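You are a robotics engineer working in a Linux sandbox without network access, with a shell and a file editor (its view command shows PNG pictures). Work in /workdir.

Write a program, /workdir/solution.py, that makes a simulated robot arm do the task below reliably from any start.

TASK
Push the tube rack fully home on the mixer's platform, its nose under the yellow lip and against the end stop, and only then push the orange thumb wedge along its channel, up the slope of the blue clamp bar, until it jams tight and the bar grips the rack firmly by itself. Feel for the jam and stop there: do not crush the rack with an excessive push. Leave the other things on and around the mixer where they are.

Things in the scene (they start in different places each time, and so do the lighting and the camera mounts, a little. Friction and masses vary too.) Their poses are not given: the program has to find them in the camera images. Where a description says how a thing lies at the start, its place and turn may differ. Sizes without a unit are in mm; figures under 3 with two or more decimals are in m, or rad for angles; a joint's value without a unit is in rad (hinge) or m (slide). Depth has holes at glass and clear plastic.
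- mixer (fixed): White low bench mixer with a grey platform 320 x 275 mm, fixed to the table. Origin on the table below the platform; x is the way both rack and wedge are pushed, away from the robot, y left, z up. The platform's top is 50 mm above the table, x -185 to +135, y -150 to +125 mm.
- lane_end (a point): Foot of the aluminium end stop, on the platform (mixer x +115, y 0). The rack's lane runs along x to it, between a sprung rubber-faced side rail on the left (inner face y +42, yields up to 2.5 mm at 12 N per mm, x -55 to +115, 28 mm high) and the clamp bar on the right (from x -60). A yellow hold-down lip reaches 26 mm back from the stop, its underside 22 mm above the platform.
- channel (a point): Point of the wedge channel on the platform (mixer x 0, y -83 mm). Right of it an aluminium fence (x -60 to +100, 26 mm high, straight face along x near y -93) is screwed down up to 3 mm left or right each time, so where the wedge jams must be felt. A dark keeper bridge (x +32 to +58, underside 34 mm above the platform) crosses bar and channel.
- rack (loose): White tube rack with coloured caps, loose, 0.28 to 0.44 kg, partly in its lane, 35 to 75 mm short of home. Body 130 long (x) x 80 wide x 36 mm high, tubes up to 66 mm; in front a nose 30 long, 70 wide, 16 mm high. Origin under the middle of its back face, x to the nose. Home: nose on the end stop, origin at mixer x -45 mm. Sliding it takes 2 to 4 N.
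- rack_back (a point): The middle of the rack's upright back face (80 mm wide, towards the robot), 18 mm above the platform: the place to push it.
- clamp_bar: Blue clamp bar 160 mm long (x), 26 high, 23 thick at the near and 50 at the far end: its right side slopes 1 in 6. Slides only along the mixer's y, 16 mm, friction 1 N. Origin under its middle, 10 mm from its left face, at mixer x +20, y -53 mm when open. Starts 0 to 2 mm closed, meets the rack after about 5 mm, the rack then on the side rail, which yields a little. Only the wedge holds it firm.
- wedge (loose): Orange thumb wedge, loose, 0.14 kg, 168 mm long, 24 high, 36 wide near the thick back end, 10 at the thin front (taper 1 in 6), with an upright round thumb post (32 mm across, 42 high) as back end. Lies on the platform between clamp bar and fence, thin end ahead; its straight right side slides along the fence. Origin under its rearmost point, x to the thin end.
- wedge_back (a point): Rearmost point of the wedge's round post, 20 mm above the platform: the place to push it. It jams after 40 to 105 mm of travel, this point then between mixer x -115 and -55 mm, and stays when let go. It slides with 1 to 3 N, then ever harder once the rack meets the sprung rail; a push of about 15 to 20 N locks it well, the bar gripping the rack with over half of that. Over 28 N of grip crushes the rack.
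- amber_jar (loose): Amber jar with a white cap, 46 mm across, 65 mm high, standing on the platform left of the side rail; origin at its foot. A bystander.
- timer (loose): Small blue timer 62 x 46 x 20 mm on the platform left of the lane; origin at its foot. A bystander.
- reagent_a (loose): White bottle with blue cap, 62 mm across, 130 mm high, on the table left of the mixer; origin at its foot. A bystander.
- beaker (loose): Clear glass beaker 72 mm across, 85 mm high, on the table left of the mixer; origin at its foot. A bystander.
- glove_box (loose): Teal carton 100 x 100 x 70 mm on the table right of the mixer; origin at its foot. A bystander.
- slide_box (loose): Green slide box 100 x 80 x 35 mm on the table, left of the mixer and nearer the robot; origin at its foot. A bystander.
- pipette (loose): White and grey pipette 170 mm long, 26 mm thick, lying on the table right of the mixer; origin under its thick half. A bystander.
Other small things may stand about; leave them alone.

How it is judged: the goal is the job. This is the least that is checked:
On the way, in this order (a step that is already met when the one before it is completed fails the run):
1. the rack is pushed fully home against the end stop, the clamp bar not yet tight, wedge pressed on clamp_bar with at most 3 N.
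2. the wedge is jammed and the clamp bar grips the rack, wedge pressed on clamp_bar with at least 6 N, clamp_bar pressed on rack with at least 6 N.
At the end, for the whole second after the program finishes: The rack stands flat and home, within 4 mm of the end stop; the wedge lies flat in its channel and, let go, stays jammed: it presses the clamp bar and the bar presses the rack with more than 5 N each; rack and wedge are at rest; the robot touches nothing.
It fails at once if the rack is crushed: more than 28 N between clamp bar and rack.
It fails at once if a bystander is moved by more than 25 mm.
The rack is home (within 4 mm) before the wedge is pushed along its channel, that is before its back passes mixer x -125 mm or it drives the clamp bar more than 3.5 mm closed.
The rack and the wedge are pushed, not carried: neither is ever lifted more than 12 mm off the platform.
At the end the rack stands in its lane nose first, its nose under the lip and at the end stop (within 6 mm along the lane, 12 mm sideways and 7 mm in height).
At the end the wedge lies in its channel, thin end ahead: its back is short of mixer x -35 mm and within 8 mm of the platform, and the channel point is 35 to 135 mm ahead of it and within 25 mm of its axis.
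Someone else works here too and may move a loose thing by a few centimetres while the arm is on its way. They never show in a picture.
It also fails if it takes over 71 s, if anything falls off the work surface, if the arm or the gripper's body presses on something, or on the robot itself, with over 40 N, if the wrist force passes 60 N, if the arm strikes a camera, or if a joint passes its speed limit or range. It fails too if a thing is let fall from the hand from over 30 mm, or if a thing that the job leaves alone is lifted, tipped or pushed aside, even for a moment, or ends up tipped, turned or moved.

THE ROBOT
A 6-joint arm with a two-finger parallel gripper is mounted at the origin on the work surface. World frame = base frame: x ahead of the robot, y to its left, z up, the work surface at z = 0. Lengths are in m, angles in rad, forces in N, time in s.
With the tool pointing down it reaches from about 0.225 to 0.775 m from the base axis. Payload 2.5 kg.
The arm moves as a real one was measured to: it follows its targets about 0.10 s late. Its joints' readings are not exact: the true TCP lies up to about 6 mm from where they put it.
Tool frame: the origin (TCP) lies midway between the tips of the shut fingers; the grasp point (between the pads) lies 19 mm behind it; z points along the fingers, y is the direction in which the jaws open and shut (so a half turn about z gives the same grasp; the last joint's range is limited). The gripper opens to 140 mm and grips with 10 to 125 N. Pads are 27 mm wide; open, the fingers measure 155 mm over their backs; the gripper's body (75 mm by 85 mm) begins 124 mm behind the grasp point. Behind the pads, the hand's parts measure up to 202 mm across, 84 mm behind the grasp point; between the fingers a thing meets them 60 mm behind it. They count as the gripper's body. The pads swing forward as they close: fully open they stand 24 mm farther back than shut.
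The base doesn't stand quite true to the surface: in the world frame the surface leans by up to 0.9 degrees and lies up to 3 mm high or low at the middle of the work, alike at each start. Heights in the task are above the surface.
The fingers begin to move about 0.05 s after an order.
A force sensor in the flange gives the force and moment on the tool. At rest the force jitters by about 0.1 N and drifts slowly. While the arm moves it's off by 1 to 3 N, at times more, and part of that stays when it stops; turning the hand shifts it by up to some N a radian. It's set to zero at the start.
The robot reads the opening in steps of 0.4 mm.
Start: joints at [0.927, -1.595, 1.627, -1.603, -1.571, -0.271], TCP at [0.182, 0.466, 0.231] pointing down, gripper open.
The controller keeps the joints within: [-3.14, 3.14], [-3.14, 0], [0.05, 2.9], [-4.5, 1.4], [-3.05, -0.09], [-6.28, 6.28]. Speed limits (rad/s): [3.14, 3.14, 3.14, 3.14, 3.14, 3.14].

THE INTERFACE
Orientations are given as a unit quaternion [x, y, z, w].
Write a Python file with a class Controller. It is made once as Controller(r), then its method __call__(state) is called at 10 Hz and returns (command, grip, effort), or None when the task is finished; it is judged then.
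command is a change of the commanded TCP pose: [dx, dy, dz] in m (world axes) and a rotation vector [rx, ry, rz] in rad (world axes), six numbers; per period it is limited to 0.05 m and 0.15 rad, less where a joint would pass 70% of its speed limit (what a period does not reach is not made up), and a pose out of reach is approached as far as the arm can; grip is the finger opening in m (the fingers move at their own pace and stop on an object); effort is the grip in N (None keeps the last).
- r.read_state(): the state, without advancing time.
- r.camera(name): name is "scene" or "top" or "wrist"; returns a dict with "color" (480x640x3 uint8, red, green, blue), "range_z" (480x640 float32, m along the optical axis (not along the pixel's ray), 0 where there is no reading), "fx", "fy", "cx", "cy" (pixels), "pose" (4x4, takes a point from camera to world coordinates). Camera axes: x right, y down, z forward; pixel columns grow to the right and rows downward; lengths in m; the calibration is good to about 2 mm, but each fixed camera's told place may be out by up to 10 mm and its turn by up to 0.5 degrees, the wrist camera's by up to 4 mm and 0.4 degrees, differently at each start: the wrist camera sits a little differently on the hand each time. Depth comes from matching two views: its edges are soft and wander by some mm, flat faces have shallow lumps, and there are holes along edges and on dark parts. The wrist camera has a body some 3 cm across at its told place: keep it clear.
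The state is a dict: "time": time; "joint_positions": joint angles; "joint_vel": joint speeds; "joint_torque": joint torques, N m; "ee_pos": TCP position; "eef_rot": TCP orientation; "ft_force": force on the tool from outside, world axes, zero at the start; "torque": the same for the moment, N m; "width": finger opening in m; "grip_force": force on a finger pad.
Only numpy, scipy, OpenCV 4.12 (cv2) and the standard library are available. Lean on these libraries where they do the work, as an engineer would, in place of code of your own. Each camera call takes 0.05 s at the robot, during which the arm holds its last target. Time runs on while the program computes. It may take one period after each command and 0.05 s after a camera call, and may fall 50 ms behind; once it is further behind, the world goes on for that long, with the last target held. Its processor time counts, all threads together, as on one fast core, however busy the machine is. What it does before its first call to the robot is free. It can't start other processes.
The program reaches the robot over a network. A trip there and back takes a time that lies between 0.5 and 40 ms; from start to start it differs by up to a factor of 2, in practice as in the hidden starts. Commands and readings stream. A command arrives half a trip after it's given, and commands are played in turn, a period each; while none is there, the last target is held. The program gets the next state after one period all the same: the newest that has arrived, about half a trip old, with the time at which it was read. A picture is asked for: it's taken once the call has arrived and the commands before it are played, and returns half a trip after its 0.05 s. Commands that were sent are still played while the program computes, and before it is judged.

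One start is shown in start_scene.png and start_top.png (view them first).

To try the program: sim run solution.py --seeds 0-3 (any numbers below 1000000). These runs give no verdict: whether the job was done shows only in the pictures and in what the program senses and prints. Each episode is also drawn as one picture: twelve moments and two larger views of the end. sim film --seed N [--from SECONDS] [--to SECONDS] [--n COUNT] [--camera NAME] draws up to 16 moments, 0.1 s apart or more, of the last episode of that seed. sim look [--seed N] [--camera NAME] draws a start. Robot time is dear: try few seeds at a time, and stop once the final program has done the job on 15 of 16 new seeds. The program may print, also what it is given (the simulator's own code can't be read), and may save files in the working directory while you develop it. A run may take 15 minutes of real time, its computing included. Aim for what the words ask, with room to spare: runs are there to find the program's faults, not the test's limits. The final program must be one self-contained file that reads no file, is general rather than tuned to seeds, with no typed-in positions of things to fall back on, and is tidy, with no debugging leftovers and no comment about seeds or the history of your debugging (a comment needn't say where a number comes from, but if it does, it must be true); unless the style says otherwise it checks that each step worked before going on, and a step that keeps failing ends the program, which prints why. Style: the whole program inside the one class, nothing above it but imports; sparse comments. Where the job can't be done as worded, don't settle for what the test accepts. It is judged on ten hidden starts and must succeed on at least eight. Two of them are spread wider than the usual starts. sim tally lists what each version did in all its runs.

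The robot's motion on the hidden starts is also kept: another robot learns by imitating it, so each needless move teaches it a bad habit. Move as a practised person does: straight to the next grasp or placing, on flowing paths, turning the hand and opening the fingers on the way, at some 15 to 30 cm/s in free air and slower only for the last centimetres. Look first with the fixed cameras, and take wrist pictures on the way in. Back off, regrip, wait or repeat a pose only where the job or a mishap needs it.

View /workdir/start_scene.png

View /workdir/start_top.png

```bash
cd /workdir; ls -la; sim --help; sim run --help; sim look --help; sim film --help; nproc; python3 -c "import matplotlib; print(1)"
```

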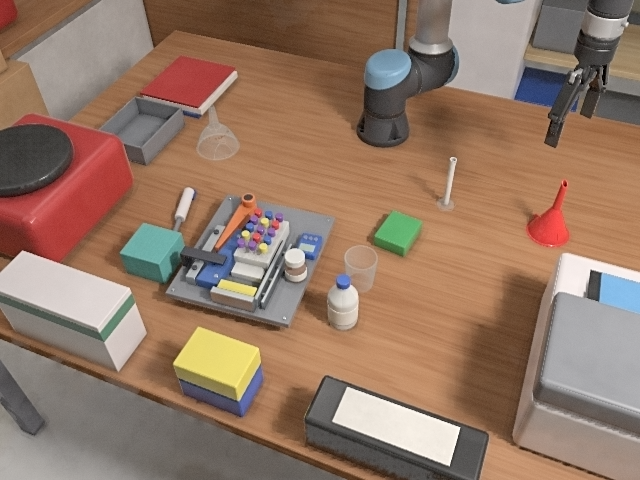

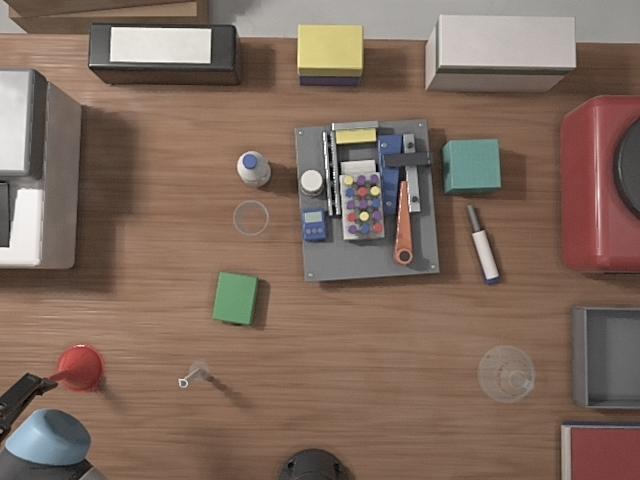

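```text
total 844
drwxr-xr-x  3 agent agent   4096 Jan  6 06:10 .
drwxr-xr-x 23 root  root    4096 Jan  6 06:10 ..
drwxr-xr-x  2 agent agent   4096 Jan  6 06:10 pics
-rw-r--r--  1 agent agent 448221 Jan  1  1970 start_scene.png
-rw-r--r--  1 agent agent 401395 Jan  1  1970 start_top.png
usage: sim [-h] {run,look,film,tally} ...

positional arguments:
  {run,look,film,tally}

options:
  -h, --help            show this help message and exit
usage: sim run [-h] [--seeds SEEDS] [--film] program

positional arguments:
  program

options:
  -h, --help     show this help message and exit
  --seeds SEEDS
  --film
usage: sim look [-h] [--seed SEED] [--camera CAMERA]

options:
  -h, --help       show this help message and exit
  --seed SEED
  --camera CAMERA
usage: sim film [-h] [--seed SEED] [--from START] [--to STOP] [--n N]
                [--camera CAMERA]

options:
  -h, --help       show this help message and exit
  --seed SEED
  --from START
  --to STOP
  --n N
  --camera CAMERA
4
Traceback (most recent call last):
  File "<string>", line 1, in <module>
    import matplotlib; print(1)
    ^^^^^^^^^^^^^^^^^
ModuleNotFoundError: No module named 'matplotlib'
```

```bash
cd /workdir; for s in 1 2 3 4 5 6; do sim look --seed $s --camera top; done; sim look --seed 1 --camera wrist; ls pics; sim tally; python3 -V
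```

```text
picture: /workdir/pics/look_1.png
picture: /workdir/pics/look_2.png
picture: /workdir/pics/look_3.png
picture: /workdir/pics/look_4.png
picture: /workdir/pics/look_5.png
picture: /workdir/pics/look_6.png
picture: /workdir/pics/look_7.png
look_1.png
look_2.png
look_3.png
look_4.png
look_5.png
look_6.png
look_7.png
no runs yet
Python 3.13.15
```

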